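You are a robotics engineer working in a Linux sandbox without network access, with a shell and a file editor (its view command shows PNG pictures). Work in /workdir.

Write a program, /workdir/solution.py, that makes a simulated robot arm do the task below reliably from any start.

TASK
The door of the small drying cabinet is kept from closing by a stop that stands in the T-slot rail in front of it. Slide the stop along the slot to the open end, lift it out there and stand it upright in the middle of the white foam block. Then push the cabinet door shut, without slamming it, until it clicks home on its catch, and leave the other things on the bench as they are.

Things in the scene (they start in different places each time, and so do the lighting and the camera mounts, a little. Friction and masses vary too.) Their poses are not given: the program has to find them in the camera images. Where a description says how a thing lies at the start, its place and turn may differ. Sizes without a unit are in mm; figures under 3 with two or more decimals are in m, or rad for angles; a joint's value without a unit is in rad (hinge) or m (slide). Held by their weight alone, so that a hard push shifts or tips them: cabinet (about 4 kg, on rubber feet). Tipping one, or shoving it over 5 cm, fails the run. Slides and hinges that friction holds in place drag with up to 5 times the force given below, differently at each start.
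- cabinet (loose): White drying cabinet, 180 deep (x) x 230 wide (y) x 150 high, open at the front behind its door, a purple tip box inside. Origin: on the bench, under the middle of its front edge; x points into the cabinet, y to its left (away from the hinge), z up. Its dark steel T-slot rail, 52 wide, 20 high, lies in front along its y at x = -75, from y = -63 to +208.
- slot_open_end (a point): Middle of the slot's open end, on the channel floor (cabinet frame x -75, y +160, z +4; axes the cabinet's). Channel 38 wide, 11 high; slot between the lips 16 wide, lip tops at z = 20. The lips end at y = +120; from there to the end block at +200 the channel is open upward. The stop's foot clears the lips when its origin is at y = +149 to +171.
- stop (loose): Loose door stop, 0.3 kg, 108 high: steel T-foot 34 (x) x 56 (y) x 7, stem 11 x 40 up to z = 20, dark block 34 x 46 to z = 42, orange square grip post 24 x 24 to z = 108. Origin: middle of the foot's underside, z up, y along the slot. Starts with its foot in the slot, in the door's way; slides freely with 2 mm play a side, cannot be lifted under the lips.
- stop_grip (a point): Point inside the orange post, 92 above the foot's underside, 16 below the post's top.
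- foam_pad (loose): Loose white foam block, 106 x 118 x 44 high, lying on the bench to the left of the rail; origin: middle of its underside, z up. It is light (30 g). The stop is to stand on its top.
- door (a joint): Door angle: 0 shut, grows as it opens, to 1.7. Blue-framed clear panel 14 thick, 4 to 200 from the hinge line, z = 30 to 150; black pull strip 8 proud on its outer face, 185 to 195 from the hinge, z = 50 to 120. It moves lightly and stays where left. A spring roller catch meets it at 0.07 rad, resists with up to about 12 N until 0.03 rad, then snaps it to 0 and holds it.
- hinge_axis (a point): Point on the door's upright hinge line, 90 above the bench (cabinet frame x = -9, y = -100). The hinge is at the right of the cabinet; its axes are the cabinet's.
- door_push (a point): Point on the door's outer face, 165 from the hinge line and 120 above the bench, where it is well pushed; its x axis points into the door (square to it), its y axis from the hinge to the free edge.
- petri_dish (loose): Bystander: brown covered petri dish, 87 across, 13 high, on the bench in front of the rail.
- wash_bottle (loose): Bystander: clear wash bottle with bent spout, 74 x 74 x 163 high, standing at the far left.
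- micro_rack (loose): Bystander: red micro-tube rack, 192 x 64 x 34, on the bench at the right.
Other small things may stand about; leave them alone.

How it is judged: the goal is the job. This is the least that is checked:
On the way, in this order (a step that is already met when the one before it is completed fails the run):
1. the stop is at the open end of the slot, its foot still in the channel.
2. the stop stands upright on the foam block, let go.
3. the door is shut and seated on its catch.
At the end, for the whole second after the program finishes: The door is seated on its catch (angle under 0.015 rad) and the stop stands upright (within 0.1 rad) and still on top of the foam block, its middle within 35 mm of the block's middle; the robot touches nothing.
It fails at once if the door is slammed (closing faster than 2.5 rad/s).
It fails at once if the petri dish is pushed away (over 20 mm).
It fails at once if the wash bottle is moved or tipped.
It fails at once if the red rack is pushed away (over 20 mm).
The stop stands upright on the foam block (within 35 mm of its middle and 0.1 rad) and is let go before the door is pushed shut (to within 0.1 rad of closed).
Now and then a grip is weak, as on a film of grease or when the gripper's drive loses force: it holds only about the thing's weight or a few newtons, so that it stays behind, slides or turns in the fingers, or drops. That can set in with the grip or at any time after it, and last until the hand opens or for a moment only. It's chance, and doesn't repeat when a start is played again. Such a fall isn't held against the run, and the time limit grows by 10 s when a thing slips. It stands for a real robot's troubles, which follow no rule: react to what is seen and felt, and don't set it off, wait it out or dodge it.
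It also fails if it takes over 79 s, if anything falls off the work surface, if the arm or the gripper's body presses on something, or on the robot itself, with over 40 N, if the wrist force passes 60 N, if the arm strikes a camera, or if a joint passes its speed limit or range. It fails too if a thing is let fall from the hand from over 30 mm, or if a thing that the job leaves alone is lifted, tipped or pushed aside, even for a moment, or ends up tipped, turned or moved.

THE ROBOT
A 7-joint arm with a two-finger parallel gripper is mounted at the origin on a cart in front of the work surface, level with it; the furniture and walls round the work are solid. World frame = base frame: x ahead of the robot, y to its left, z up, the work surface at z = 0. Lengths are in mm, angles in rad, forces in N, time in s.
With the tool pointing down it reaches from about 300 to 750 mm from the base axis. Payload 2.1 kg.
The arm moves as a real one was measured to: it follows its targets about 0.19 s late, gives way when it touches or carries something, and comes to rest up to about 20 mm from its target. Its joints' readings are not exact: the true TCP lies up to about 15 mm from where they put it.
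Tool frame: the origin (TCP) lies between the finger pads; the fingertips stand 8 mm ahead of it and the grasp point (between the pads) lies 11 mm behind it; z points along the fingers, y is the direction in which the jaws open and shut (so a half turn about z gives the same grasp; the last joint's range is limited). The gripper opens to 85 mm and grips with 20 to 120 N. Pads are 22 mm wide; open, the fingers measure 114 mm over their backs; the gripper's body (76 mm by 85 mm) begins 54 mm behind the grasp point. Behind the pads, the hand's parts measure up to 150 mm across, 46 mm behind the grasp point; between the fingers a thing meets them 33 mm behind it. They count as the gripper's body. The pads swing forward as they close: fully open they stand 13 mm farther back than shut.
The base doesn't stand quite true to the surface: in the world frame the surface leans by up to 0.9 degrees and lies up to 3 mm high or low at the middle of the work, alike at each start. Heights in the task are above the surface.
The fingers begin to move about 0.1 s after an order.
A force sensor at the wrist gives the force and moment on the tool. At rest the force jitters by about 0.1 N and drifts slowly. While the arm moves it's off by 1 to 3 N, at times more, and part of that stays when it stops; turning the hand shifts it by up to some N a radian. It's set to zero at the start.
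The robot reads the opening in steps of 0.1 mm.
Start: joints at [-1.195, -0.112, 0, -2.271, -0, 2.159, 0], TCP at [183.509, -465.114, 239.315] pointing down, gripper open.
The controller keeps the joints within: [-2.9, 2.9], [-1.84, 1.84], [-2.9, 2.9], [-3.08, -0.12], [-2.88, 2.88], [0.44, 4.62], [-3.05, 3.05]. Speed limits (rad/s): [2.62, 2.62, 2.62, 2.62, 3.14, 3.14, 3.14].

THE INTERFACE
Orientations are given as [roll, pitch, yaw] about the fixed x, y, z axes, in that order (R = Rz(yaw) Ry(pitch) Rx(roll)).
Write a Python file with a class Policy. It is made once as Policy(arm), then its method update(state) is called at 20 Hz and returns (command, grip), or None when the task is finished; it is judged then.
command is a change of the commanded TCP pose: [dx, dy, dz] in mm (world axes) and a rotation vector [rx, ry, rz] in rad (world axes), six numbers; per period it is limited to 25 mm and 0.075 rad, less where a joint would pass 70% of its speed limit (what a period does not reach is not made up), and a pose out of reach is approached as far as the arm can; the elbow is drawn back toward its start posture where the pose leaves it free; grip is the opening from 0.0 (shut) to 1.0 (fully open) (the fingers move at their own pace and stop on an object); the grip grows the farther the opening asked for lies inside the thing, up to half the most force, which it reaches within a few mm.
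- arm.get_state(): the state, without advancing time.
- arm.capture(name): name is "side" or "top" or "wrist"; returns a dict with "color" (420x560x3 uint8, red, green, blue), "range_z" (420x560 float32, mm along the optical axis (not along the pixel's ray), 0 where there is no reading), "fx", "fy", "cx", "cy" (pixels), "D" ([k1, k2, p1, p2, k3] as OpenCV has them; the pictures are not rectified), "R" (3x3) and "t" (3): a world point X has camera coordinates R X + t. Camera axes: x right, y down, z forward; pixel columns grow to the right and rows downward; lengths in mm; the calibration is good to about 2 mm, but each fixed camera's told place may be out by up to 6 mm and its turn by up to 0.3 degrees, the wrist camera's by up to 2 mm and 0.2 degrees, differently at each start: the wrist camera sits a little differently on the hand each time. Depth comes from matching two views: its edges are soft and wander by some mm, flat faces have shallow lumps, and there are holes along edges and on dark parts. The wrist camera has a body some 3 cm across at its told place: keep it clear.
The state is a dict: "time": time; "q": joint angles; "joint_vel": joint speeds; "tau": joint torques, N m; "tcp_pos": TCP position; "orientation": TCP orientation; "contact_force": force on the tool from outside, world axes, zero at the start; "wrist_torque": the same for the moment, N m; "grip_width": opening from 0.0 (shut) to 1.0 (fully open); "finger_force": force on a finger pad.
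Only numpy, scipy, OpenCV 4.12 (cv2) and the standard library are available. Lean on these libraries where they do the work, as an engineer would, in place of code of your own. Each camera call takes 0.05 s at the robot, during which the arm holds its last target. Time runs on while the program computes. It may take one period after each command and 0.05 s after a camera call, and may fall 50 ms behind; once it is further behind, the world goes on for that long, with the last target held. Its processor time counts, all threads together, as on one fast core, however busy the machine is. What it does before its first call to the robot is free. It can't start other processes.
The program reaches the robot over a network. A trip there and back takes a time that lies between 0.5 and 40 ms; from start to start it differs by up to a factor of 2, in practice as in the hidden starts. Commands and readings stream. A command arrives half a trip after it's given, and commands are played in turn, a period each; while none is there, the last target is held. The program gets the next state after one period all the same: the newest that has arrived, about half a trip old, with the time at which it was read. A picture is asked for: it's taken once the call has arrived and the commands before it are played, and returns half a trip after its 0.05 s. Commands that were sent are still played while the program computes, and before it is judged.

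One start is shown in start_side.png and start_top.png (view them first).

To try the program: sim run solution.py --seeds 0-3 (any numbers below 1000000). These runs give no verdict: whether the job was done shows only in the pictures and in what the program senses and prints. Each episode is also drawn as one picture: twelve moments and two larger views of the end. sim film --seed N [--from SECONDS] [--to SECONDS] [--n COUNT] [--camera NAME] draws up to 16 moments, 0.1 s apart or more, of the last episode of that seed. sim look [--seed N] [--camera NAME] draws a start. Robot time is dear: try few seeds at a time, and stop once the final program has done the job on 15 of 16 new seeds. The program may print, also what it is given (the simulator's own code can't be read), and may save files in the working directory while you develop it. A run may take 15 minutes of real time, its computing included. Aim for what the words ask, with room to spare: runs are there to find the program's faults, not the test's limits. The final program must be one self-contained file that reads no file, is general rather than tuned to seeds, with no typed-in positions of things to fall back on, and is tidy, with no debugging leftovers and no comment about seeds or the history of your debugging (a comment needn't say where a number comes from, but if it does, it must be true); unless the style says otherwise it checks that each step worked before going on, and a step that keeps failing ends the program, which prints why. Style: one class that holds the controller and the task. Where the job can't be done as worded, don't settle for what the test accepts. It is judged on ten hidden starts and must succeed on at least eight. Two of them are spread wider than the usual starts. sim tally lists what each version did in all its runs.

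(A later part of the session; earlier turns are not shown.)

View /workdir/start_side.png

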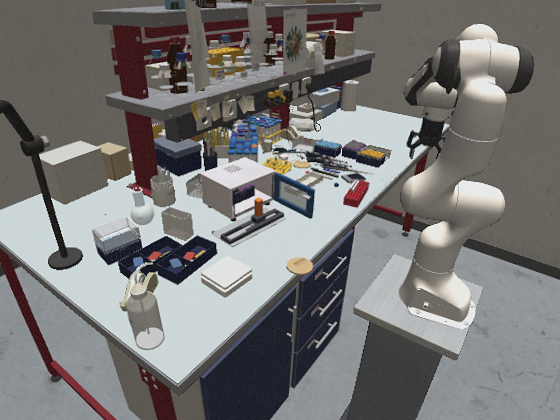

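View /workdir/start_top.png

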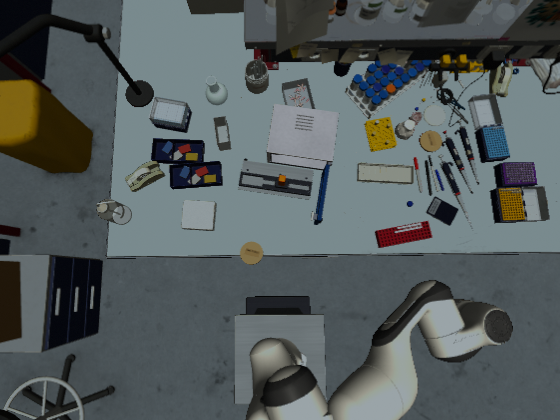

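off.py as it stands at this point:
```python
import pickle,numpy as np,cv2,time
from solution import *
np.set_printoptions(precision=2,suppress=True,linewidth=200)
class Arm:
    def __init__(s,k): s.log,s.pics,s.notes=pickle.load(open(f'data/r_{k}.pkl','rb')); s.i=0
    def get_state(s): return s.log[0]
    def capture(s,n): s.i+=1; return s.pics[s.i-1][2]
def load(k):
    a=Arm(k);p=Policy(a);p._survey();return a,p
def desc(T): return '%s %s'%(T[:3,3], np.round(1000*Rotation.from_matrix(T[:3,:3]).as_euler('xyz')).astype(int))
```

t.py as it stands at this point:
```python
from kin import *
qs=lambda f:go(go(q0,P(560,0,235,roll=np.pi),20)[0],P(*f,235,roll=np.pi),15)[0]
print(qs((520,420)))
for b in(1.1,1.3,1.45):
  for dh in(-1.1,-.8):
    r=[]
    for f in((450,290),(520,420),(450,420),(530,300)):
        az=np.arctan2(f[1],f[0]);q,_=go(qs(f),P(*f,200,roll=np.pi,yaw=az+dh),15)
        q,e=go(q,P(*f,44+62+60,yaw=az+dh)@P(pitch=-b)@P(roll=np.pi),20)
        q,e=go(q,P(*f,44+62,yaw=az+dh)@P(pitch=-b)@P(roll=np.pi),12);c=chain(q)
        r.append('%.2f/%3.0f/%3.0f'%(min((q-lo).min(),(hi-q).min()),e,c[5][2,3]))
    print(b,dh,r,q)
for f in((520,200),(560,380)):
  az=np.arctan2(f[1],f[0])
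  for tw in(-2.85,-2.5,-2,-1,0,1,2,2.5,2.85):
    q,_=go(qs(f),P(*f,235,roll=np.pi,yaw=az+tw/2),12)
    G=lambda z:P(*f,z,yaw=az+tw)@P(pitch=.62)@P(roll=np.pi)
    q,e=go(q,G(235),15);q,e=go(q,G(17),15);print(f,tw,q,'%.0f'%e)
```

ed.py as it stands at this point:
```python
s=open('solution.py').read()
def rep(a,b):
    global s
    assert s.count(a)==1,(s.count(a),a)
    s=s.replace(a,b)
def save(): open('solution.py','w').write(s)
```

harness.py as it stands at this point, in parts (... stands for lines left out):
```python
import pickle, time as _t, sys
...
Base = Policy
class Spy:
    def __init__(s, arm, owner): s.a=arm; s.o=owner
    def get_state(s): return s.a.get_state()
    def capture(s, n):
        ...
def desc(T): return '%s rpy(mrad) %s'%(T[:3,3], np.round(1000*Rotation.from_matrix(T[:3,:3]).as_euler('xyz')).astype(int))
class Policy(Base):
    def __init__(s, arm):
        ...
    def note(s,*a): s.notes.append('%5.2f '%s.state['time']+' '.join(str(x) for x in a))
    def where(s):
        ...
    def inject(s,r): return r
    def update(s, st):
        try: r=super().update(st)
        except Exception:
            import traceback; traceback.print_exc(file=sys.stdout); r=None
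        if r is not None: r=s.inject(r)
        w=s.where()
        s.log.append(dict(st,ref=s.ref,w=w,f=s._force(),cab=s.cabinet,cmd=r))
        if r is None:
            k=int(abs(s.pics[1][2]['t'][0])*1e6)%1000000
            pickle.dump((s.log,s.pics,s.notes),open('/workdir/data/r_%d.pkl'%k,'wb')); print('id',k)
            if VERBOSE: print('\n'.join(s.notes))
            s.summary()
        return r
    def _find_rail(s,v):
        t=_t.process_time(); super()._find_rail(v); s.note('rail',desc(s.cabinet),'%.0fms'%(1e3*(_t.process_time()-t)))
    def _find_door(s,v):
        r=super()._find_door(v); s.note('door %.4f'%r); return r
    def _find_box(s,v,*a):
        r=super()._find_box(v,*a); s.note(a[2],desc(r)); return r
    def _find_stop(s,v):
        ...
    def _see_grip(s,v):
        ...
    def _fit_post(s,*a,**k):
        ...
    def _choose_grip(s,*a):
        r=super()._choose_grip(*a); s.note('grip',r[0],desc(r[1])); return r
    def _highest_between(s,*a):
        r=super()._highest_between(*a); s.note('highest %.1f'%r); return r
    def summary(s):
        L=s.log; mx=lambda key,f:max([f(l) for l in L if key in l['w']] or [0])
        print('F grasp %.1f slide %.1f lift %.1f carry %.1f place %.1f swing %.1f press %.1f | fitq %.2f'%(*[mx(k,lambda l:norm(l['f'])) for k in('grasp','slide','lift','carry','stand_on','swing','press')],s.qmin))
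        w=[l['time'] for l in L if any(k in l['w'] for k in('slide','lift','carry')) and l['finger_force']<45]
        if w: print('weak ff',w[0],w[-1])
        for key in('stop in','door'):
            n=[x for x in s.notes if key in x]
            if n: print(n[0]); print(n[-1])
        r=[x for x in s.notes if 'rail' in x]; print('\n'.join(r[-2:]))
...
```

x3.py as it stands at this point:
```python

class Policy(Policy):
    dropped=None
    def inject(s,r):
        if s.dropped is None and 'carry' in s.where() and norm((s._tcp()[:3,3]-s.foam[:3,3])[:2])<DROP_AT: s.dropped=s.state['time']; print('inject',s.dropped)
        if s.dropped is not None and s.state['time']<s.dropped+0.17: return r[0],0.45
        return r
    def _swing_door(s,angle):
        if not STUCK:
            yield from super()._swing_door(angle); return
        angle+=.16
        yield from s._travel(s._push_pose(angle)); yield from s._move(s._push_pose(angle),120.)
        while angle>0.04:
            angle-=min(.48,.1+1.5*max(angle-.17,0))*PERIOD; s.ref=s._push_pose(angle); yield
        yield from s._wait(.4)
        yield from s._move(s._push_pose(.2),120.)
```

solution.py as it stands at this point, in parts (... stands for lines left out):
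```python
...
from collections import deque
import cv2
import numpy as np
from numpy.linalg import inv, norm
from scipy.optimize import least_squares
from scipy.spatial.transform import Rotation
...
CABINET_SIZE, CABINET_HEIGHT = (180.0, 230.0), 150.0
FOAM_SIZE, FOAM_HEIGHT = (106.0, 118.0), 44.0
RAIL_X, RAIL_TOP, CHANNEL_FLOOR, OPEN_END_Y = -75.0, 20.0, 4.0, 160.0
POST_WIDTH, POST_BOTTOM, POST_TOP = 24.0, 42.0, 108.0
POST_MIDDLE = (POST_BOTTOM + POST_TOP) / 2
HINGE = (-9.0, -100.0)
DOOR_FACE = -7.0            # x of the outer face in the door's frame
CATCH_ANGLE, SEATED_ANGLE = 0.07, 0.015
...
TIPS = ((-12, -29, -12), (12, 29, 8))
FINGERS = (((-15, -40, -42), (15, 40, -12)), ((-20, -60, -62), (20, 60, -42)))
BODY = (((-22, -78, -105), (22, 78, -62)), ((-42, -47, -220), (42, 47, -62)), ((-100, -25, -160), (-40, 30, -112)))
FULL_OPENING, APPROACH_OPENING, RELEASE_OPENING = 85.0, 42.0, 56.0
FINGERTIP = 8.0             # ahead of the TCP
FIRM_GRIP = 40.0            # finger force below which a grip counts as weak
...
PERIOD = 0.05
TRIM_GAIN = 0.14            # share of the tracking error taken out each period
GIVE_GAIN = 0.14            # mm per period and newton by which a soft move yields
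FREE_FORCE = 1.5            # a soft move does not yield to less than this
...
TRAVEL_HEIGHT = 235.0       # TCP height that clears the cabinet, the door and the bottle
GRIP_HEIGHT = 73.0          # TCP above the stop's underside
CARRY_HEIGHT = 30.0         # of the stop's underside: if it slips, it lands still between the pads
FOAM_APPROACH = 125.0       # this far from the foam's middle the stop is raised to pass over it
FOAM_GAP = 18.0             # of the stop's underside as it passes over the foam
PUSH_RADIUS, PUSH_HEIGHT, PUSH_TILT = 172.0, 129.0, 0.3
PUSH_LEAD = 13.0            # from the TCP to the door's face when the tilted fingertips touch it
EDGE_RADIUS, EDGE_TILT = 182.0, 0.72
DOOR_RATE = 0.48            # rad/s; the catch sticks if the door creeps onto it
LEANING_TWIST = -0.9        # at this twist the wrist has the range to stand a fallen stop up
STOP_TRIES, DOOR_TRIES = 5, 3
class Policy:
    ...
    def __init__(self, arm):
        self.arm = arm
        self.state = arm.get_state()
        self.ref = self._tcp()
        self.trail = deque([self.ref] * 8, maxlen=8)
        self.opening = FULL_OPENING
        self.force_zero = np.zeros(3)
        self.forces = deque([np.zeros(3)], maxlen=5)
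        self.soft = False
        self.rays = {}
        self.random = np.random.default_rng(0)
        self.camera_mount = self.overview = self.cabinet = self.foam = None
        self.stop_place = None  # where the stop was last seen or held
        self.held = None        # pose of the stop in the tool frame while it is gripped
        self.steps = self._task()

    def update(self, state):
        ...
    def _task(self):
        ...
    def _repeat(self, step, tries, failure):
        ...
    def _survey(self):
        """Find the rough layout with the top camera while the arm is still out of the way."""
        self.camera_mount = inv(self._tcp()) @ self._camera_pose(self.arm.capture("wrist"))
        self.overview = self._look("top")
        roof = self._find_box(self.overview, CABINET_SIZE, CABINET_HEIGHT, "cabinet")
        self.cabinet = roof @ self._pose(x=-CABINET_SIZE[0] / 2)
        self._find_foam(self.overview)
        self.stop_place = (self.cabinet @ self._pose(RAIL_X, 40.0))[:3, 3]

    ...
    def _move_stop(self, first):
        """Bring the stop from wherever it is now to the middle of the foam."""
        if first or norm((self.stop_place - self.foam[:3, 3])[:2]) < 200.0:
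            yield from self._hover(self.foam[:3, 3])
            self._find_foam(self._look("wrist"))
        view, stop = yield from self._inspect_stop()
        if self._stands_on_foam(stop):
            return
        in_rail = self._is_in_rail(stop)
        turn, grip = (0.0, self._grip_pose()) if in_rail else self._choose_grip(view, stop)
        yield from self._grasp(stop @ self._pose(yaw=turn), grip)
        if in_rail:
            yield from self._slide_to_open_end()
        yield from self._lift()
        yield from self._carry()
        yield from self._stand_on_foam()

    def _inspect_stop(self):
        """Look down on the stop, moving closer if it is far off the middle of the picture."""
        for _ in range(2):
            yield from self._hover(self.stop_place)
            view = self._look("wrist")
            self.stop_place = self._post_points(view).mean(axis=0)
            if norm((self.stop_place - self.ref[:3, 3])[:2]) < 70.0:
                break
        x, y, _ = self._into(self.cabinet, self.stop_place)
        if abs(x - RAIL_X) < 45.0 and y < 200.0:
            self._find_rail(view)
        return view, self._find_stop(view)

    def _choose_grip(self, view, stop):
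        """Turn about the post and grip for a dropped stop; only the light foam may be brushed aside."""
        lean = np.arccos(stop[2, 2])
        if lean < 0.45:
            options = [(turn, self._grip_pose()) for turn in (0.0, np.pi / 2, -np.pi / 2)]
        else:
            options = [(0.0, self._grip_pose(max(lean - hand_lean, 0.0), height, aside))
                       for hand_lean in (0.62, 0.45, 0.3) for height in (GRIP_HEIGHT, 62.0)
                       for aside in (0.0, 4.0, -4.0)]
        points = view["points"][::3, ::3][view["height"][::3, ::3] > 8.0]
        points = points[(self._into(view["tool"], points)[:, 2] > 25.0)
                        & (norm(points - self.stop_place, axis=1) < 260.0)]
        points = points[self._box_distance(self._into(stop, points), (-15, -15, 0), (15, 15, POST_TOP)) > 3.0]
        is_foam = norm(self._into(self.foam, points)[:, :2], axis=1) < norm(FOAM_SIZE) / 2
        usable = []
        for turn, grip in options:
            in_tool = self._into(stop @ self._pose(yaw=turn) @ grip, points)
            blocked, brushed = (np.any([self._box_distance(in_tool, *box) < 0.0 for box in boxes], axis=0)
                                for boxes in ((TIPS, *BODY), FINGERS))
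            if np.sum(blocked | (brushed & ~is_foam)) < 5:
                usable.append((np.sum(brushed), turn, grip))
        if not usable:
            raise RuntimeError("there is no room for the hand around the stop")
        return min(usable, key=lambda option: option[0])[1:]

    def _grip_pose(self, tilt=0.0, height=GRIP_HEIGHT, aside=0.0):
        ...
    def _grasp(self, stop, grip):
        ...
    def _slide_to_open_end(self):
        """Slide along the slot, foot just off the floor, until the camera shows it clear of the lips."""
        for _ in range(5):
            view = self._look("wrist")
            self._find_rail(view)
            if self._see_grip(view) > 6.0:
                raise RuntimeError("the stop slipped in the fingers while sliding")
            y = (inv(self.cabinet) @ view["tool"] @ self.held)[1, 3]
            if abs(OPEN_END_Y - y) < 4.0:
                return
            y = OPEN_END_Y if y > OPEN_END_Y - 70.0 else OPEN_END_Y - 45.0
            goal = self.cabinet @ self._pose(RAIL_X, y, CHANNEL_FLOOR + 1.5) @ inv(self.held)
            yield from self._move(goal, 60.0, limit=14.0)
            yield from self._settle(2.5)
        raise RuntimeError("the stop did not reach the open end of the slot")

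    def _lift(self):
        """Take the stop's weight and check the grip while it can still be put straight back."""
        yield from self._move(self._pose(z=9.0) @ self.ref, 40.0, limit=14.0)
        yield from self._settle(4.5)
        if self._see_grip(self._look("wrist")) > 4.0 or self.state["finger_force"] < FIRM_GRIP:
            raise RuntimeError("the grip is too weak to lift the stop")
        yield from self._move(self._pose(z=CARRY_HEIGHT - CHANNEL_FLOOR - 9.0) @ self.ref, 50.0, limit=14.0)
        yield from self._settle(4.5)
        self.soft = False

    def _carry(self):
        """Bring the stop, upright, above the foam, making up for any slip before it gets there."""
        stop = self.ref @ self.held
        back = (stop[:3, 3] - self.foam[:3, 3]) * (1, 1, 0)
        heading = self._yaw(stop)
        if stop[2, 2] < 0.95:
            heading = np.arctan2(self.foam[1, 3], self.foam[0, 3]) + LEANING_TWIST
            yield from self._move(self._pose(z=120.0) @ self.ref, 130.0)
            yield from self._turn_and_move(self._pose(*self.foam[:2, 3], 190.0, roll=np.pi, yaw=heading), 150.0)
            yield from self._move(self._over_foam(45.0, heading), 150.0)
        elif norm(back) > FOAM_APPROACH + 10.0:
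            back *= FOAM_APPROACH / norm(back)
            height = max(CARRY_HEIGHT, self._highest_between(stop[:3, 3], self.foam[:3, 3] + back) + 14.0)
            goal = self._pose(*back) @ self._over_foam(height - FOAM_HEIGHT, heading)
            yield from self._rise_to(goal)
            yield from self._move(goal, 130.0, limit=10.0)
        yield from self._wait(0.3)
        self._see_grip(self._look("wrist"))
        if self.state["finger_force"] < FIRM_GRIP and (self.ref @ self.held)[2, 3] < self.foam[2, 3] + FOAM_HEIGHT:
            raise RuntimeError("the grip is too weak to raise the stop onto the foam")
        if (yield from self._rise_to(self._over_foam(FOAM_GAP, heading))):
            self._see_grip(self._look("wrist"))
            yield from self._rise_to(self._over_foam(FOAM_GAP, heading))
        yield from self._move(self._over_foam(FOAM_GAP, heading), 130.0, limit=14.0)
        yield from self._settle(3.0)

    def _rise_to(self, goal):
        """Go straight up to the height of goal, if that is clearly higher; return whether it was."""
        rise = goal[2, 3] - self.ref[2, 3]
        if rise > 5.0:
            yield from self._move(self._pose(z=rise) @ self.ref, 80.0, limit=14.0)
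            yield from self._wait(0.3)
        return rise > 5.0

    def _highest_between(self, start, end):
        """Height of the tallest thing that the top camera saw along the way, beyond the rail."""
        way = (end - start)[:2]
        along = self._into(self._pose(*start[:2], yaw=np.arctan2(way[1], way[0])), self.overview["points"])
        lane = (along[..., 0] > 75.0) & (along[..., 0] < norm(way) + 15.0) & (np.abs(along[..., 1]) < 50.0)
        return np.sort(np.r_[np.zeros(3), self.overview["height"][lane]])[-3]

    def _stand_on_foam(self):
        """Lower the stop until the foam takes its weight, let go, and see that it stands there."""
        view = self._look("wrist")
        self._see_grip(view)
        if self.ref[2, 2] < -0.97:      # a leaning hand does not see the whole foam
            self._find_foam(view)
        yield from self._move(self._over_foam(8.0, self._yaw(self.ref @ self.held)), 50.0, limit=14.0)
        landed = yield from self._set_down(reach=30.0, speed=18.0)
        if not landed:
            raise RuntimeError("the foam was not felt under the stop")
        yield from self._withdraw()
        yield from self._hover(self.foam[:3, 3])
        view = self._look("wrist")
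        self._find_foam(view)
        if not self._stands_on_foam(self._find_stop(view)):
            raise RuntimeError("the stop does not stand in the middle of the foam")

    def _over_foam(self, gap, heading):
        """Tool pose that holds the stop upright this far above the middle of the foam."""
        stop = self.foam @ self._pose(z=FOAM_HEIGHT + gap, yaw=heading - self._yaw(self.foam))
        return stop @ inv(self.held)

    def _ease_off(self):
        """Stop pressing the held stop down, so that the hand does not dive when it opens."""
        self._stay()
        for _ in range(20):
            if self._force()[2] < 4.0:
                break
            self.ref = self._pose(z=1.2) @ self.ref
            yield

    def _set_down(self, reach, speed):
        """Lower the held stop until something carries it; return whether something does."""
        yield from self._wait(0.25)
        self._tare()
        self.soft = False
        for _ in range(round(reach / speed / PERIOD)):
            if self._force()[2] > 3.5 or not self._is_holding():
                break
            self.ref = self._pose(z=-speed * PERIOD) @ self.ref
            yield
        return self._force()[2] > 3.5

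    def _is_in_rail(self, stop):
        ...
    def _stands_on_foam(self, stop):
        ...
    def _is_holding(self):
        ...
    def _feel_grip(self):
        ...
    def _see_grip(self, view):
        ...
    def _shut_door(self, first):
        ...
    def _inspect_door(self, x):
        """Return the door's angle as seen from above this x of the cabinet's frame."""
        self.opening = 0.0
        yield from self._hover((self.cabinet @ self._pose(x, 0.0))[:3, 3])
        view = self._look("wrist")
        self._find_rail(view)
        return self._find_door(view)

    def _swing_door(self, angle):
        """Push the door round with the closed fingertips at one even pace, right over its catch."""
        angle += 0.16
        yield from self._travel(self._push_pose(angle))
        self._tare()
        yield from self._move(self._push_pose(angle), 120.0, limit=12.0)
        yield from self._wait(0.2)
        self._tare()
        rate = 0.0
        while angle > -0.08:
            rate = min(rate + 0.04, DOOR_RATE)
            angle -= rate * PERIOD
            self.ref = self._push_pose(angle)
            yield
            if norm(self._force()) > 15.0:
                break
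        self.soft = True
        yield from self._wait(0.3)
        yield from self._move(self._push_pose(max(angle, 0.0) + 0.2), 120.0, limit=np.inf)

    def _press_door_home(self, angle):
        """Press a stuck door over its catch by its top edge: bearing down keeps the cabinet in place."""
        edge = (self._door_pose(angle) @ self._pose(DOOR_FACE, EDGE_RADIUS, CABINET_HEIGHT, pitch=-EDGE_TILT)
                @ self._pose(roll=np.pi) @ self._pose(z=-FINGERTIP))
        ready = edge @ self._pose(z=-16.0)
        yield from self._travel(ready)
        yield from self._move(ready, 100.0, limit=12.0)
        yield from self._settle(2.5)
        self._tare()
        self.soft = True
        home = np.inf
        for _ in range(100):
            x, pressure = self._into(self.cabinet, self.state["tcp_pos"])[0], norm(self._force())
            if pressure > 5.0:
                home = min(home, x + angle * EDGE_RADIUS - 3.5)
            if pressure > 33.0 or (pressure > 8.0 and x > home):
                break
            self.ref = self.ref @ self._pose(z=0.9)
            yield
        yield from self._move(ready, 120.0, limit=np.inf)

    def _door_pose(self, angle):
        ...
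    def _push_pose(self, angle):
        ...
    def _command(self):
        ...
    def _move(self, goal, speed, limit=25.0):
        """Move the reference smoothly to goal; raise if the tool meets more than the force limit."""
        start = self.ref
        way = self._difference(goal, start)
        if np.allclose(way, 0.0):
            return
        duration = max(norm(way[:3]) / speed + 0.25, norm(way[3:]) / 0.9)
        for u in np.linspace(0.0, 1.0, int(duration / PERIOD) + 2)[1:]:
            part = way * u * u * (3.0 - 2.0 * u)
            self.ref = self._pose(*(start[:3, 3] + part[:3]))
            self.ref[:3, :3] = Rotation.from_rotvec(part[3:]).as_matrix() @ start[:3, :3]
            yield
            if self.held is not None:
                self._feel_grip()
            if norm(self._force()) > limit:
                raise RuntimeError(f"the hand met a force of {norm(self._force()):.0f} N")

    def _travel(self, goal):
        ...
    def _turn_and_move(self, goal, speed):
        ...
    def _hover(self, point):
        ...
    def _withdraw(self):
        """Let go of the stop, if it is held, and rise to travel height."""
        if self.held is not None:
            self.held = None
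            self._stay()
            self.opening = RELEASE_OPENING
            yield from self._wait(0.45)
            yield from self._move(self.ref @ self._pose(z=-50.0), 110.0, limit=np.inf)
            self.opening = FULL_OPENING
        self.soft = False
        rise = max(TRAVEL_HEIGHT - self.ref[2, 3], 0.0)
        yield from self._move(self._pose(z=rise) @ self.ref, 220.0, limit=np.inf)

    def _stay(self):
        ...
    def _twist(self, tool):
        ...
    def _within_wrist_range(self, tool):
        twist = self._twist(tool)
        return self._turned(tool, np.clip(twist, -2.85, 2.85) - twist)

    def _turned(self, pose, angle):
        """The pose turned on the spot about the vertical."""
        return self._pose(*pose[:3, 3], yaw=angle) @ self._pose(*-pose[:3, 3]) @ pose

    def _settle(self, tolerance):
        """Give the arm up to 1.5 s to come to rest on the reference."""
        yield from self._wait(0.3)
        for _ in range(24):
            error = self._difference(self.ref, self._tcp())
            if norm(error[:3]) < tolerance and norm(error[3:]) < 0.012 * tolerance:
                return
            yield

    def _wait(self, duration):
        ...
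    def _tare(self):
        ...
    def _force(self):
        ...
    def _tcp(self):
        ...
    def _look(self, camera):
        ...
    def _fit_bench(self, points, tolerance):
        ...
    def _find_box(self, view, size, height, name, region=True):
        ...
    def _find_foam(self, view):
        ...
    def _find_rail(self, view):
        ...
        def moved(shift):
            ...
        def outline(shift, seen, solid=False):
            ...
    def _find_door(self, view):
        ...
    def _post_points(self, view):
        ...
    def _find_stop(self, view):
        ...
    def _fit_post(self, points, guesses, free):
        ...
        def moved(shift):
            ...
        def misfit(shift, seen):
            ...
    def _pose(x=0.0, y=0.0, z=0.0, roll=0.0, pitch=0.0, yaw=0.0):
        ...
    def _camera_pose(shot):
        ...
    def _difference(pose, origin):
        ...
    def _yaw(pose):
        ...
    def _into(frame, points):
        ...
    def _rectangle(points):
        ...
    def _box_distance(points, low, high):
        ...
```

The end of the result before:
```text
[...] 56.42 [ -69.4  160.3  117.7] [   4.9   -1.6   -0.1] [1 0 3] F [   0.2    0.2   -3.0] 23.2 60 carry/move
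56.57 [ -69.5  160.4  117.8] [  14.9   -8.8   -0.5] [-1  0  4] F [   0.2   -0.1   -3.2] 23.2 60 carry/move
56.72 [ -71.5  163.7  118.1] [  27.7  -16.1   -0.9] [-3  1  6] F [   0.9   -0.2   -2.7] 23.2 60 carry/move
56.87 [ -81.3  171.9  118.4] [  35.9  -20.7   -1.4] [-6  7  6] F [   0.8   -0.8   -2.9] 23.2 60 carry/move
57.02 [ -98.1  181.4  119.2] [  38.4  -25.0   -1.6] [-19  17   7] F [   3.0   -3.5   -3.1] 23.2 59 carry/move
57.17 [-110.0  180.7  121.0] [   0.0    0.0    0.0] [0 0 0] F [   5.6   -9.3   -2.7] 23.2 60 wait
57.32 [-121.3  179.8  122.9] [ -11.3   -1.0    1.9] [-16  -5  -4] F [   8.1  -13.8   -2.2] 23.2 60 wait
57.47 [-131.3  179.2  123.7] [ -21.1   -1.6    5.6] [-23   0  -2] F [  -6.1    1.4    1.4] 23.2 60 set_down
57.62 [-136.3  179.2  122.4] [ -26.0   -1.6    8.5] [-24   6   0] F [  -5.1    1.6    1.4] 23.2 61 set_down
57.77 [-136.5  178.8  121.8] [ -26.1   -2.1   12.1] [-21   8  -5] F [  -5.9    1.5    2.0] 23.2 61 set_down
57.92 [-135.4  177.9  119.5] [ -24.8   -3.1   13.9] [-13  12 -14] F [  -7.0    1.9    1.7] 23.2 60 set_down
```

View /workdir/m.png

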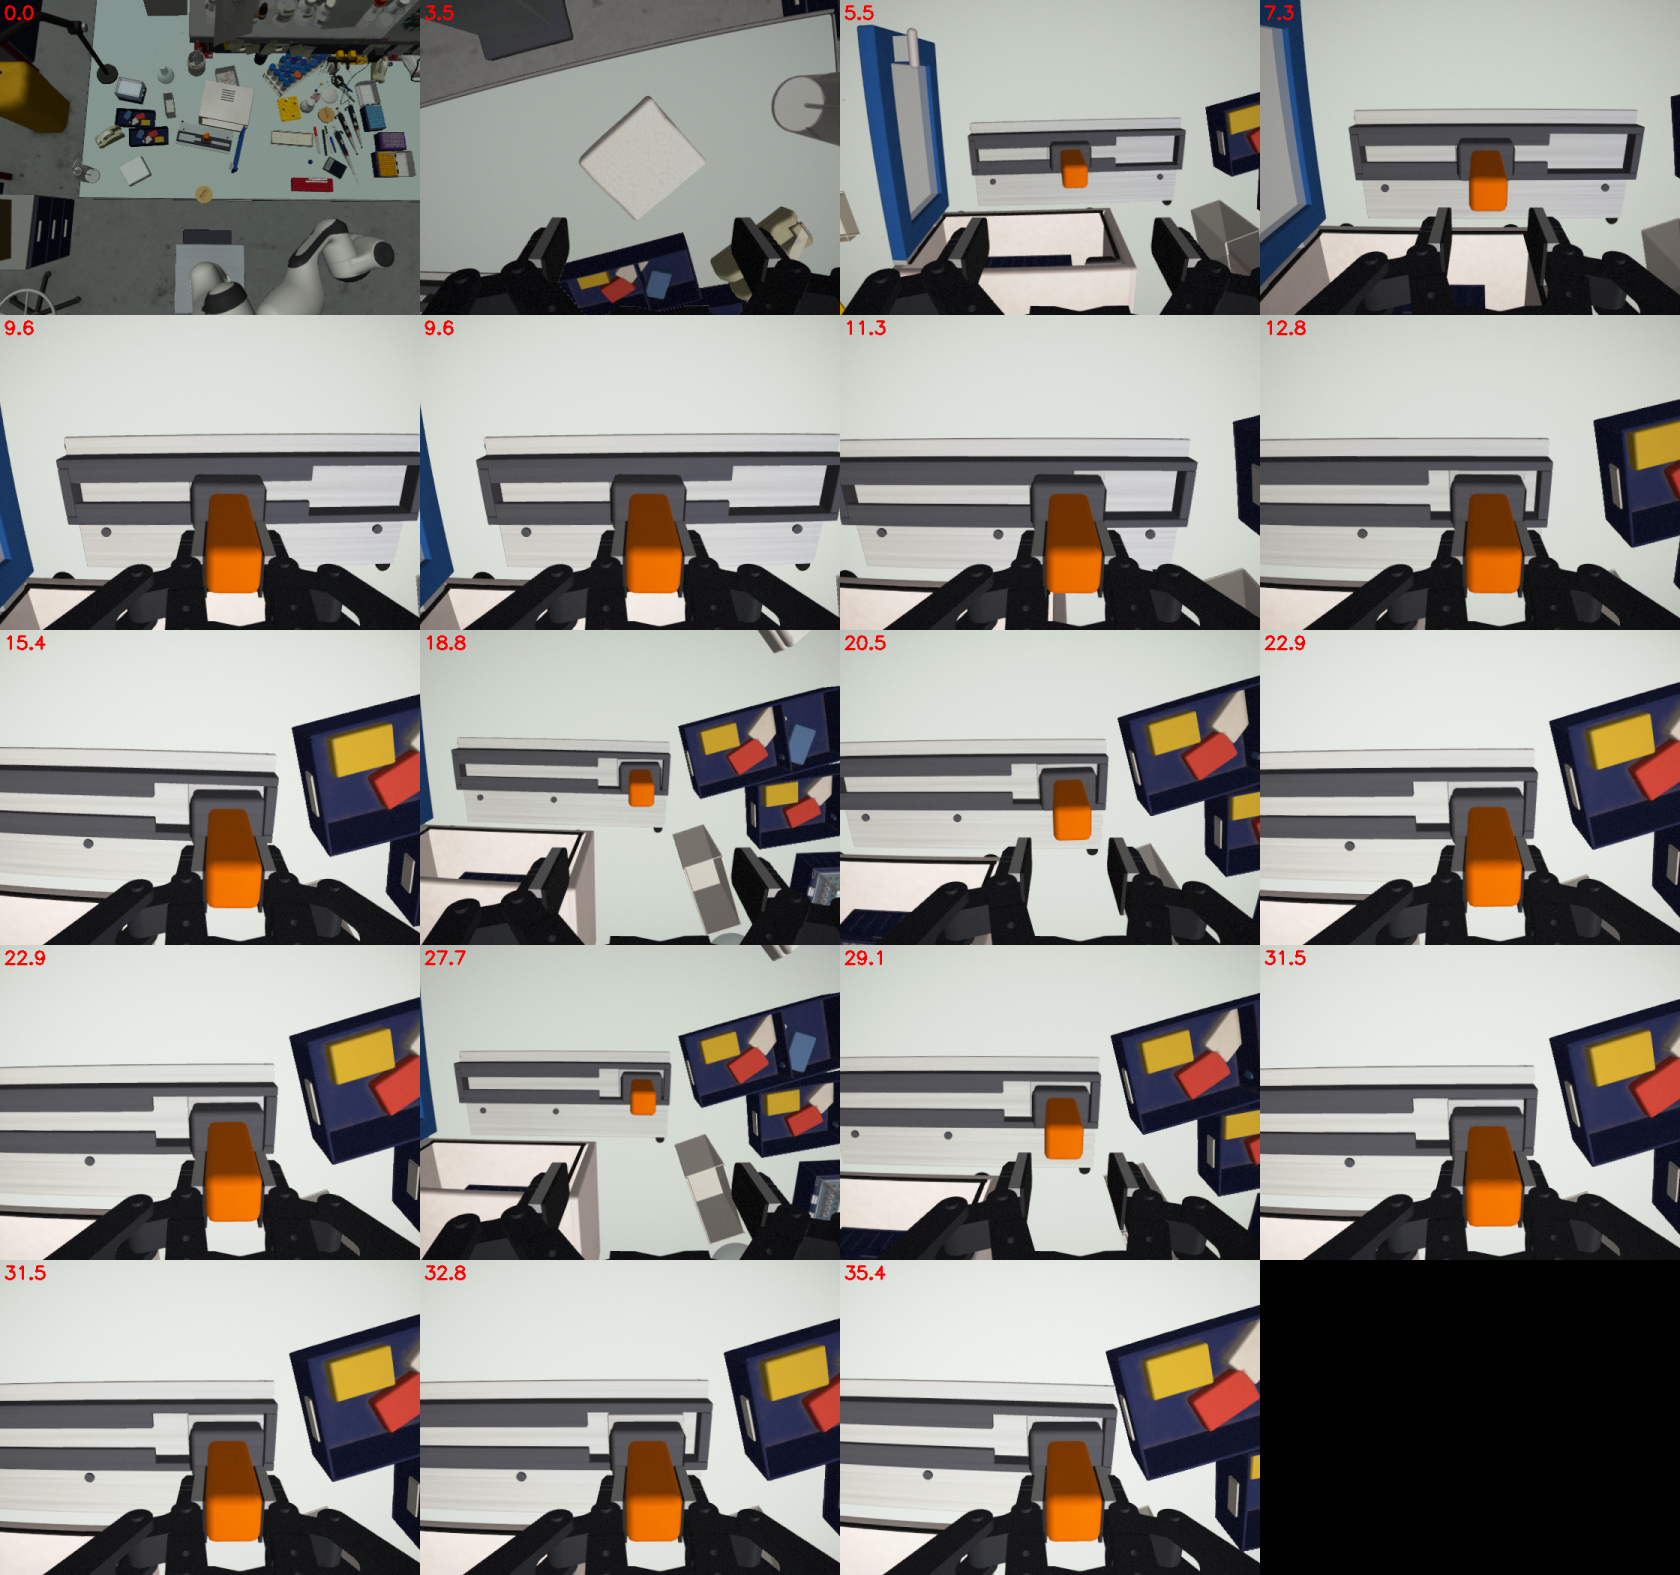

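```bash
cd /workdir; cat > t.py <<'E'
from off import *
for k in('11a',13735,309246,219636,658992,995022):
    a,p=load(k);V=[p.overview]
    for i in(2,3):
        a.i=i;V.append(p._look('wrist'))
    p._find_foam(V[1]);p._find_rail(V[2])
    s=(p.cabinet@p._pose(-75,160))[:3,3];w=(p.foam[:3,3]-s)[:2];F=p._pose(*s[:2],yaw=np.arctan2(w[1],w[0]));L=norm(w)-125
    out=[];cov=np.zeros((int(L+30)//10+1,10),bool)
    for j,v in enumerate(V):
        q=p._into(F,v['points']);h=v['height'];m=(q[...,0]>0)&(q[...,0]<L+30)&(abs(q[...,1])<50)&(h<170)
        hs=np.sort(np.r_[np.zeros(30),h[m]]);out.append(hs[[-1,-3,-10,-30]].round())
        if j: cov[(q[m][:,0]//10).astype(int),((q[m][:,1]+50)//10).astype(int)]=1
    print(k,round(L),out,'cover %.2f'%cov.mean())
a,p=load('11a');a.i=3;v=p._look('wrist');p._find_rail(v);q=p._into(p.cabinet,v['points']);m=(q[...,1]>225)&(q[...,0]<-30)&(q[...,0]>-150);print(np.nanpercentile(q[m][:,2],[50,90,99,100]))
E
python3 t.py
```

```text
11a 177 [array([34., 32., 29., 25.]), array([157., 155., 111.,  58.]), array([46., 45., 44., 44.])] cover 1.00
13735 222 [array([23., 21., 18., 15.]), array([164., 162., 146.,  81.]), array([23., 23., 22., 22.])] cover 1.00
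309246 106 [array([26., 24., 22., 19.]), array([167., 157., 116.,  43.]), array([23., 23., 22., 22.])] cover 1.00
219636 64 [array([24., 20., 20., 18.]), array([160., 152.,  87.,  22.]), array([23., 23., 22., 22.])] cover 1.00
658992 94 [array([22., 21., 20., 18.]), array([166., 162., 108.,  22.]), array([23., 22., 22., 22.])] cover 1.00
995022 246 [array([21., 20., 17., 15.]), array([140.,   3.,   3.,   2.]), array([164.,  23.,  23.,  22.])] cover 1.00
[ 4.85 35.61 43.61 45.51]
```

```bash
cd /workdir; python3 - <<'E'
from ed import *
import ed
def cut(a,b,new):
    i=ed.s.index(a); j=ed.s.index(b,i); ed.s=ed.s[:i]+new+ed.s[j:]
cut('    def _find_rail','    def _find_door','''    def _find_rail(self, view, slack):
        """Refine the cabinet's pose, by up to slack, by matching the drawing of the rail's top face."""
        on_bench = inv(view["bench"]) @ self.cabinet @ self._pose(RAIL_X)
        guess = view["bench"] @ self._pose(*on_bench[:2, 3], yaw=self._yaw(on_bench))
        points = self._into(guess, view["points"][::2, ::2].astype(float))
        near = (np.abs(points[..., 0]) < 32.0 + slack) & (np.abs(points[..., 1] - 72.0) < 145.0 + slack)
        top = points[near & (np.abs(points[..., 2] - RAIL_TOP) < 2.0)][::2]
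        floor = points[near & (points[..., 2] < CHANNEL_FLOOR + 2.0)][::2]

        def outline(xy):
            return np.max([self._box_distance(xy, (-26, -63), (26, 208)),
                           -self._box_distance(xy, (-8, -55), (8, 130)),
                           -self._box_distance(xy, (-19, 120), (19, 200))], axis=0)

        def moved(shift):
            return self._pose(*shift[:2], yaw=shift[2] / 100.0)

        def misfit(shift):
            on, off = (outline(self._into(moved(shift), seen)[:, :2]) for seen in (top, floor[::3]))
            return np.r_[np.maximum(on + 0.5, 0.0), np.minimum(off - 0.5, 0.0)]

        cells = np.stack(np.meshgrid(np.arange(-29, 30, 2), np.arange(-67, 212, 2), indexing="ij"), axis=-1)
        drawing = (outline(cells.reshape(-1, 2)) < 0.0).reshape(cells.shape[:2]).astype(np.float32)
        edges = np.arange(-30 - slack, 31 + slack, 2), np.arange(-68 - slack, 213 + slack, 2)
        matches = []
        for turn in np.arange(-slack, slack + 1, 6) / 3.0:
            on, off = (np.histogram2d(*self._into(moved((0, 0, turn)), seen)[:, :2].T, edges)[0]
                       for seen in (top, floor))
            score = cv2.matchTemplate((on - off).astype(np.float32), drawing, cv2.TM_CCORR)
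            place = 2.0 * np.array(np.unravel_index(score.argmax(), score.shape)) - slack
            matches.append((score.max(), *(moved((0, 0, turn))[:2, :2] @ place), turn))
        score, *shift = max(matches)
        if score < max(100.0, 0.5 * len(top)):
            raise RuntimeError("the rail was not found")
        shift = least_squares(misfit, shift, loss="cauchy", max_nfev=15, ftol=1e-3).x
        self.cabinet = guess @ moved(shift) @ self._pose(-RAIL_X)

''')
rep('''        if abs(x - RAIL_X) < 45.0 and y < 200.0:
            self._find_rail(view)
''','''        if abs(x - RAIL_X) < 50.0 and y < 200.0:
            self._find_rail(view, slack=36)
        self.scenery["stop"] = self._scenery(view)
''')
rep('''            self._find_rail(view)
            if self._see''','''            self._find_rail(view, slack=18)
            if self._see''')
rep('''        self._find_rail(view)
        return self._find_door''','''        self._find_rail(view, slack=36)
        return self._find_door''')
rep('''            self._find_foam(self._look("wrist"))
        view, stop = yield''','''            view = self._look("wrist")
            self._find_foam(view)
            self.scenery["foam"] = self._scenery(view)
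        stop = yield''')
rep("        return view, self._find_stop(view)","        return self._find_stop(view)")
rep("self._choose_grip(view, stop)","self._choose_grip(stop)")
rep("def _choose_grip(self, view, stop)","def _choose_grip(self, stop)")
rep('''        points = view["points"][::3, ::3][view["height"][::3, ::3] > 8.0]
        points = points[(self._into(view["tool"], points)[:, 2] > 25.0)
                        & (norm(points - self.stop_place, axis=1) < 260.0)]
''','''        points = self.scenery["stop"][:, :3]
''')
cut('    def _highest_between','    def _stand_on_foam','''    def _highest_between(self, start, end):
        """Height of the tallest thing seen along the stop's way from start to end."""
        seen = np.vstack(list(self.scenery.values()))
        way = (end - start)[:2]
        x, y, _ = self._into(self._pose(*start[:2], yaw=np.arctan2(way[1], way[0])), seen[:, :3]).T
        lane = (x > 0.0) & (x < norm(way) + 30.0) & (np.abs(y) < 48.0) & (np.hypot(x, y) > 42.0)
        return np.sort(np.r_[np.zeros(4), seen[lane, 3]])[-4]

''')
rep("self.foam[:3, 3] + back) + 14.0)","self.foam[:3, 3] + back) + 12.0)")
rep('''    def _find_box(''','''    def _scenery(self, view):
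        """What stands on the bench in a view from travel height, as rows of x, y, z and height."""
        hand = (self._into(view["tool"], view["points"])[..., 2] < 25.0).astype(np.uint8)
        standing = (view["height"] > 8.0) & (cv2.dilate(hand, np.ones((19, 19))) == 0)
        return np.dstack([view["points"], view["height"]])[::3, ::3][standing[::3, ::3]]

    def _find_box(''')
rep('''        self.overview = self._look("top")
        roof = self._find_box(self.overview,''','''        view = self._look("top")
        roof = self._find_box(view,''')
rep("self._find_foam(self.overview)","self._find_foam(view)")
rep("self.camera_mount = self.overview = self.cabinet = self.foam = None","self.camera_mount = self.cabinet = self.foam = None\n        self.scenery = {}       # what was last seen around the foam and around the stop")
cut('    def _ease_off','    def _set_down','''    def _ease_off(self):
        """Stop pressing on anything with the held stop, so that the hand does not jump when it opens."""
        self._stay()
        self.soft = False
        for _ in range(40):
            force = self._force()
            if norm(force) < 5.5:
                break
            self.ref = self._pose(*(1.2 * force / norm(force))) @ self.ref
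            yield

''')
rep('''        start = self.ref
        way = self._difference(goal, start)
''','''        self.force_limit = limit
        start = self.ref
        way = self._difference(goal, start)
''')
rep('''            yield
            if self.held is not None:
                self._feel_grip()
            if norm(self._force()) > limit:
                raise RuntimeError(f"the hand met a force of {norm(self._force()):.0f} N")
''','''            yield from self._watch()

    def _watch(self):
        """Let one period pass; raise if the stop is lost or the last move's force limit is passed."""
        yield
        if self.held is not None:
            self._feel_grip()
        if norm(self._force()) > self.force_limit:
            raise RuntimeError(f"the hand met a force of {norm(self._force()):.0f} N")
''')
cut('    def _settle','    def _wait','''    def _settle(self, tolerance=np.inf):
        """Let the arm catch up with the reference, giving it up to 1.5 s to get within the tolerance."""
        for count in range(30):
            error = self._difference(self.ref, self._tcp())
            if count >= 6 and norm(error[:3]) < tolerance and norm(error[3:]) < 0.012 * tolerance:
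                return
            yield from self._watch()

''')
rep('''        yield from self._wait(0.3)
        self._see_grip(''','''        yield from self._settle()
        self._see_grip(''')
rep('''limit=14.0)
            yield from self._wait(0.3)''','''limit=14.0)
            yield from self._settle()''')
rep('''limit=12.0)
        yield from self._wait(0.2)''','''limit=12.0)
        yield from self._settle()''')
rep("        self.soft = False\n        self.rays","        self.force_limit = np.inf\n        self.soft = False\n        self.rays")
save()
s=open('harness.py').read()
s=s.replace("def _find_rail(s,v):","def _find_rail(s,v,slack):").replace("super()._find_rail(v)","super()._find_rail(v,slack)")
s=s.replace("for key in('stop in','door'):","print([x for x in s.notes if 'highest' in x])\n        for key in('stop in','door'):")
open('harness.py','w').write(s)
E
cat > t.py <<'E'
from off import *
import solution,glob
rng=np.random.default_rng(0)
# replay every picture in which the rail was fitted, from perturbed guesses
for k in('11a',13735,309246,219636,658992,995022,290645,892064):
    a,p=load(k);worst=0;tm=0
    for n in a.notes:
        if ' rail ' not in n: continue
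        t=float(n.split()[0]);i=max(j for j,x in enumerate(a.pics) if abs(x[0]-t)<.006);a.i=i;v=p._look('wrist')
        sl=18 if v['tool'][2,3]<150 else 36
        try: p._find_rail(v,sl)
        except RuntimeError as e: print(k,t,e);continue
        C=p.cabinet.copy();d=[]
        for r in range(4):
            p.cabinet=C@p._pose(-75,70)@p._pose(*rng.uniform(-.7,.7,2)*sl,yaw=rng.uniform(-.002,.002)*sl)@p._pose(75,-70)
            t0=time.time()
            try: p._find_rail(v,sl);d.append(norm((p.cabinet-C)[:3,3]))
            except RuntimeError as e: d.append(99)
            tm=max(tm,time.time()-t0)
        p.cabinet=C;worst=max(worst,*d)
        if k=='11a' or max(d)>1.5: print(k,t,desc(C),np.round(d,1),'|',n[11:33])
    a,p=load(k)
    for i,nm in((2,'foam'),(3,'stop')):
        a.i=i;v=p._look('wrist');p.scenery[nm]=p._scenery(v)
        p._find_foam(v) if i==2 else p._find_rail(v,36)
    s=(p.cabinet@p._pose(-75,160))[:3,3];b=(s-p.foam[:3,3])*(1,1,0);b*=125/norm(b)
    print(k,'worst %.1f time %.2f'%(worst,tm),'highest',p._highest_between(s,p.foam[:3,3]+b))
E
python3 t.py
```

```text
11a 5.53 [721.41 -66.32   6.95] [ -27  -31 -173] [0.1 0.1 0.2 0.1] | [721.5 -66.1   6.9] rp
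11a 9.64 [719.82 -59.99   6.51] [ -23  -30 -164] [0.1 0.  0.  0.1] | [720.1 -60.    6.5] rp
11a 11.35 [722.02 -59.29   7.67] [ -22  -32 -163] [0.  0.1 0.1 0. ] | [722.5 -58.9   7.7] rp
11a 12.78 [723.64 -59.26   8.42] [ -21  -33 -163] [0.2 0.  0.1 0.1] | [731.3 -14.9   7.5] rp
11a 15.36 [723.99 -40.59   8.45] [ -17  -36 -208] [0.4 0.4 0.3 0. ] | [732.3  -3.3   7.8] rp
11a 18.84 [725.84 -47.96   9.1 ] [ -22  -37 -218] [0.2 0.2 0.1 0.2] | [726.1 -47.3   9.1] rp
11a 22.85 [724.01 -42.03   8.49] [ -20  -35 -208] [0.1 0.  0.  0. ] | [735.9  12.7   7.4] rp
11a 27.66 [725.85 -48.8    9.18] [ -23  -37 -219] [0.4 0.3 0.3 0.2] | [731.5 -24.    8.6] rp
11a 31.52 [724.03 -42.21   8.45] [ -19  -36 -208] [0.1 0.1 0.  0.1] | [724.6 -42.    8.5] rp
11a 32.84 [723.61 -42.14   8.3 ] [ -20  -35 -208] [0.  0.1 0.  0.1] | [733.1   1.3   7.4] rp
11a 35.42 [724.99 -26.87   8.28] [ -15  -37 -245] [0.1 0.1 0.1 0.1] | [739.7  30.3   7.4] rp
11a 39.05 [726.62 -34.42   8.94] [ -20  -39 -255] [0.1 0.1 0.2 0.3] | [734.4  -6.7   8.4] rp
11a 43.22 [724.93 -28.35   8.37] [ -18  -37 -244] [0.4 0.  0.  0.4] | [737.2  19.5   7.5] rp
11a 48.08 [726.83 -34.3    8.81] [ -21  -38 -257] [0.3 0.1 0.4 0.4] | [726.7 -34.3   8.8] rp
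11a 52.24 [724.69 -28.83   8.32] [ -18  -37 -244] [0.3 0.3 0.4 0.4] | [725.2 -28.5   8.3] rp
11a 53.55 [724.29 -28.56   8.05] [ -18  -36 -245] [0.2 0.  0.3 0.1] | [724.8 -28.3   8.1] rp
11a worst 0.4 time 0.06 highest 44.15121078491211
13735 worst 0.5 time 0.06 highest 21.506946563720703
309246 worst 0.3 time 0.04 highest 21.562606811523438
219636 worst 0.4 time 0.06 highest 21.610240936279297
658992 worst 0.5 time 0.07 highest 21.746532440185547
995022 worst 0.2 time 0.06 highest 21.766111373901367
290645 worst 0.5 time 0.06 highest 21.459178924560547
892064 worst 0.4 time 0.05 highest 21.811630249023438
```

```bash
cd /workdir; cat solution.py harness.py > dev.py; sim run dev.py --seeds 11-17 | grep -v drawn
```

```text
seed 11: ran (38.24 s)
  peaks (forces smoothed over 0.04 s; joint_speed as a share of its limit): {'wrist_N': 18.75, 'joint_speed': 0.55}
  printed:
    Done: the stop stands on the foam and the door is on its catch.
    id 193264
    F grasp 2.5 slide 3.3 lift 3.5 carry 4.0 place 5.3 swing 21.2 press 0.0 | fitq 0.98
    ['15.39 highest 44.2']
     5.53 stop in cab [-74.4  62.9   4.6] rpy(mrad) [0 0 0] | foam [ -53.8 -376.2   -1.3] rpy(mrad) [ -22    8 -710]
    24.63 stop in cab [-275.2  377.4   53. ] rpy(mrad) [  3   1 -47] | foam [ 2.1  0.2 44.7] rpy(mrad) [  -9    6 -738]
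    26.72 door 1.5258
    36.85 door -0.0021
    26.72 rail [719.4 -66.8   5.9] rpy(mrad) [ -30  -28 -168] 40ms
    36.85 rail [718.6 -70.    4.5] rpy(mrad) [ -32  -29 -175] 40ms
seed 12: ran (36.62 s)
  peaks (forces smoothed over 0.04 s; joint_speed as a share of its limit): {'wrist_N': 16.22, 'joint_speed': 0.54}
  printed:
    Done: the stop stands on the foam and the door is on its catch.
    id 112956
    F grasp 5.5 slide 4.2 lift 4.3 carry 4.5 place 8.4 swing 17.5 press 0.0 | fitq 0.97
    ['15.26 highest 19.7']
     4.84 stop in cab [-75.1  26.4   4.1] rpy(mrad) [0 0 0] | foam [-296.8 -161.2   -3.1] rpy(mrad) [  -16     7 -1580]
    23.36 stop in cab [-243.7  314.5   51.7] rpy(mrad) [  0 -15  -2] | foam [ 1.2  4.7 44.4] rpy(mrad) [   -9    -9 -1576]
    25.23 door 1.5160
    35.24 door -0.0021
    25.23 rail [ 692.3 -143.8    9. ] rpy(mrad) [ -38  -23 -111] 56ms
    35.24 rail [ 691.2 -146.2    7.5] rpy(mrad) [ -40  -23 -115] 44ms
seed 13: ran (35.25 s)
  peaks (forces smoothed over 0.04 s; joint_speed as a share of its limit): {'wrist_N': 14.4, 'joint_speed': 0.54}
  printed:
    Done: the stop stands on the foam and the door is on its catch.
    id 111448
    F grasp 3.4 slide 3.6 lift 4.3 carry 4.5 place 6.4 swing 17.6 press 0.0 | fitq 0.98
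    ['14.62 highest 21.3']
     4.80 stop in cab [-74.9  63.5   4.5] rpy(mrad) [0 0 0] | foam [  28.6 -250.8   -1.1] rpy(mrad) [ -14    8 -374]
    22.08 stop in cab [-193.8  283.1   49.3] rpy(mrad) [ 19  22 -61] | foam [ 1.1  3.8 44.7] rpy(mrad) [  14   25 -424]
    23.80 door 1.5214
    33.88 door -0.0043
    23.80 rail [708.3 -89.5   7.4] rpy(mrad) [-34 -22 -81] 40ms
    33.88 rail [707.6 -91.8   6.2] rpy(mrad) [-37 -22 -79] 32ms
seed 14: ran (36.76 s, 0.13 s of it while the program computed)
  peaks (forces smoothed over 0.04 s; joint_speed as a share of its limit): {'wrist_N': 16.44, 'joint_speed': 0.55}
  printed:
    Done: the stop stands on the foam and the door is on its catch.
    id 659571
    F grasp 3.8 slide 7.1 lift 3.7 carry 2.8 place 6.1 swing 17.3 press 0.0 | fitq 0.98
    ['14.72 highest 18.6']
     5.57 stop in cab [-75.3  66.6   4.1] rpy(mrad) [0 0 0] | foam [  37.1 -416.6   -1. ] rpy(mrad) [-15  19 224]
    23.55 stop in cab [-19.5 473.8  51.5] rpy(mrad) [  0  -5 -34] | foam [ 2.4  3.2 44.2] rpy(mrad) [ -3   7 195]
    25.83 door 1.3548
    35.31 door -0.0031
    25.83 rail [ 625.8 -157.8    7.1] rpy(mrad) [-41  -8 189] 44ms
    35.31 rail [ 625.9 -160.1    6.4] rpy(mrad) [-43  -9 187] 60ms
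seed 15: ran (35.7 s, 0.08 s of it while the program computed)
  peaks (forces smoothed over 0.04 s; joint_speed as a share of its limit): {'wrist_N': 17.16, 'joint_speed': 0.56}
  printed:
    Done: the stop stands on the foam and the door is on its catch.
    id 670111
    F grasp 3.5 slide 3.6 lift 3.6 carry 4.1 place 4.8 swing 18.6 press 0.0 | fitq 0.96
    ['15.24 highest 21.2']
     4.80 stop in cab [-73.4  20.8   4.5] rpy(mrad) [0 0 0] | foam [-240.9 -191.5   -3. ] rpy(mrad) [  -15     6 -1522]
    23.10 stop in cab [-255.2  263.9   51.5] rpy(mrad) [  3  15 -15] | foam [-0.2  3.3 44.9] rpy(mrad) [   -4    18 -1538]
    24.87 door 1.3002
    34.24 door -0.0013
    24.87 rail [705.8 -67.5   7.7] rpy(mrad) [-36 -27 -80] 56ms
    34.24 rail [704.7 -69.1   6.1] rpy(mrad) [-38 -27 -83] 68ms
seed 16: ran (37.28 s, 0.06 s of it while the program computed)
  peaks (forces smoothed over 0.04 s; joint_speed as a share of its limit): {'wrist_N': 19.7, 'joint_speed': 0.56}
  printed:
    Done: the stop stands on the foam and the door is on its catch.
    id 705272
    F grasp 2.7 slide 3.8 lift 3.3 carry 3.3 place 4.8 swing 19.9 press 0.0 | fitq 0.97
    ['15.75 highest 40.2']
     5.35 stop in cab [-73.8  15.1   3.9] rpy(mrad) [0 0 0] | foam [-180.2 -349.2   -1.4] rpy(mrad) [ -19    9 -864]
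    24.61 stop in cab [-219.5  371.7   51.8] rpy(mrad) [ -1 -23 -20] | foam [ 1.   0.  43.8] rpy(mrad) [ -10  -16 -872]
    26.63 door 1.2642
    35.90 door -0.0031
    26.63 rail [692.9 -50.6   9.7] rpy(mrad) [-33 -25 -47] 48ms
    35.90 rail [692.5 -52.3   8.3] rpy(mrad) [-36 -25 -44] 32ms
seed 17: ran (37.65 s, 0.11 s of it while the program computed)
  peaks (forces smoothed over 0.04 s; joint_speed as a share of its limit): {'wrist_N': 15.16, 'joint_speed': 0.53}
  printed:
    Done: the stop stands on the foam and the door is on its catch.
    id 206766
    F grasp 3.3 slide 7.2 lift 4.0 carry 4.1 place 7.5 swing 14.9 press 0.0 | fitq 0.98
    ['15.97 highest 20.2']
     4.95 stop in cab [-75.4  36.9   4.8] rpy(mrad) [0 0 0] | foam [350.7 -68.9  -2.4] rpy(mrad) [-17  10 917]
    24.27 stop in cab [-236.8  346.5   51.5] rpy(mrad) [-22   3  -2] | foam [ 0.9 -1.6 45. ] rpy(mrad) [-31  10 922]
    26.25 door 1.4717
    36.17 door 0.0007
    26.25 rail [ 696.8 -155.4    7.1] rpy(mrad) [-37 -18 -39] 52ms
    36.17 rail [ 695.9 -157.2    5.9] rpy(mrad) [-39 -19 -42] 56ms
7 run
```

```bash
cd /workdir; python3 - <<'E'
s=open('x3.py').read()
i=s.index('    def inject');j=s.index('    def _swing_door')
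s=s[:i]+'''    def inject(s,r):
        if s.dropped is None and s.held is not None:
            T=s._tcp()@s.held; d=norm((T[:3,3]-s.foam[:3,3])[:2]); z=T[2,3]-s.foam[2,3]; w=s.where()
            if WHEN(d,z,w): s.dropped=s.state['time']; print('inject',s.dropped,round(d),round(z))
        if s.dropped is not None and s.state['time']<s.dropped+0.55 and s.opening==0: return r[0],24.3/85
        return r
'''+s[j:]
open('x3.py','w').write(s)
E
run(){ (cat solution.py harness.py x3.py; echo "WHEN=lambda d,z,w:$2;STUCK=$3") > dev_$1.py; sim run dev_$1.py --seeds $1 | grep -v ' rail '; }
run 18 "'lift' in w and z>26" False; run 19 "'carry' in w and d<200" True; run 20 "'carry' in w and d<110" False; run 21 "'carry' in w and d<70" False
```

```text
seed 18: ran (59.05 s, 0.05 s of it while the program computed)
  peaks (forces smoothed over 0.04 s; joint_speed as a share of its limit): {'wrist_N': 28.29, 'joint_speed': 0.71}
  printed:
    inject 14.625 223 27
    15.9 s: the hand met a force of 12 N.
    48.5 s: the door is still open by 0.074 rad.
    Done: the stop stands on the foam and the door is on its catch.
    id 825894
    F grasp 2.5 slide 5.9 lift 2.8 carry 8.7 place 7.2 swing 18.7 press 33.3 | fitq 0.98
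    weak ff 14.775 15.275
    ['15.18 highest 20.3', '29.07 highest 21.1']
     5.12 stop in cab [-74.8  45.6   4.6] rpy(mrad) [0 0 0] | foam [-295.  -135.3   -0.9] rpy(mrad) [  -17     8 -1610]
    37.04 stop in cab [-222.4  328.3   50.9] rpy(mrad) [ -6  -6 -12] | foam [ 1.2  1.2 44.7] rpy(mrad) [  -15     0 -1605]
    38.92 door 1.3926
    57.62 door -0.0020
seed 18 drawn, picture: /workdir/pics/film_30_18.png
1 run
seed 19: ran (59.78 s, 0.12 s of it while the program computed)
  peaks (forces smoothed over 0.04 s; joint_speed as a share of its limit): {'wrist_N': 34.68, 'joint_speed': 0.69}
  printed:
    inject 17.6917 195 39
    18.5 s: the stop has nearly slipped out of the fingers.
    49.5 s: the door is still open by 0.077 rad.
    Done: the stop stands on the foam and the door is on its catch.
    id 192701
    F grasp 2.7 slide 4.7 lift 3.6 carry 9.1 place 5.3 swing 8.5 press 35.8 | fitq 0.98
    weak ff 17.8417 18.3917
    ['16.24 highest 21.2']
     6.02 stop in cab [-74.9  54.1   4. ] rpy(mrad) [0 0 0] | foam [-429.7 -156.4    1.6] rpy(mrad) [  -23    11 -1503]
    37.08 stop in cab [-201.4  485.5   51.8] rpy(mrad) [ -2  -5 -10] | foam [ 1.2  2.1 44.1] rpy(mrad) [  -13     5 -1511]
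    39.41 door 1.3366
    58.33 door -0.0023
seed 19 drawn, picture: /workdir/pics/film_31_19.png
1 run
seed 20: ran (38.7 s, 0.05 s of it while the program computed)
  peaks (forces smoothed over 0.04 s; joint_speed as a share of its limit): {'wrist_N': 17.66, 'joint_speed': 0.54}
  printed:
    inject 17.775 109 64
    19.5 s: the hand met a force of 14 N.
    Done: the stop stands on the foam and the door is on its catch.
    id 716782
    F grasp 2.8 slide 8.1 lift 3.6 carry 13.6 place 0.0 swing 20.3 press 0.0 | fitq 0.98
    weak ff 17.925 18.425
    ['14.70 highest 21.2']
     5.24 stop in cab [-74.9  43.8   4.4] rpy(mrad) [0 0 0] | foam [ 319.2 -181.6   -1.2] rpy(mrad) [ -14   15 1019]
    25.14 stop in cab [-91.3 392.6  49.8] rpy(mrad) [  7  -2 -23] | foam [ 5.5 -6.6 44.3] rpy(mrad) [   4    7 1018]
    27.16 door 1.5253
    37.27 door -0.0036
seed 20 drawn, picture: /workdir/pics/film_32_20.png
1 run
seed 21: ran (49.03 s, 0.05 s of it while the program computed)
  peaks (forces smoothed over 0.04 s; joint_speed as a share of its limit): {'wrist_N': 17.43, 'joint_speed': 0.71}
  printed:
    inject 20.175 68 68
    21.8 s: the hand met a force of 14 N.
    39.7 s: the door is still open by 0.026 rad.
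    Done: the stop stands on the foam and the door is on its catch.
    id 1618
    F grasp 3.1 slide 3.8 lift 3.4 carry 13.6 place 0.0 swing 17.1 press 13.9 | fitq 0.97
    weak ff 20.325 20.825
    ['15.69 highest 19.9']
     5.88 stop in cab [-74.6  65.9   4.4] rpy(mrad) [0 0 0] | foam [-153.4 -452.4   -0.3] rpy(mrad) [ -26   12 -753]
    27.19 stop in cab [-264.1  477.    54.1] rpy(mrad) [ 15  -8 -27] | foam [ -3.6 -16.6  44.2] rpy(mrad) [   1    1 -778]
    29.61 door 1.5372
    47.61 door -0.0013
seed 21 drawn, picture: /workdir/pics/film_33_21.png
1 run
```

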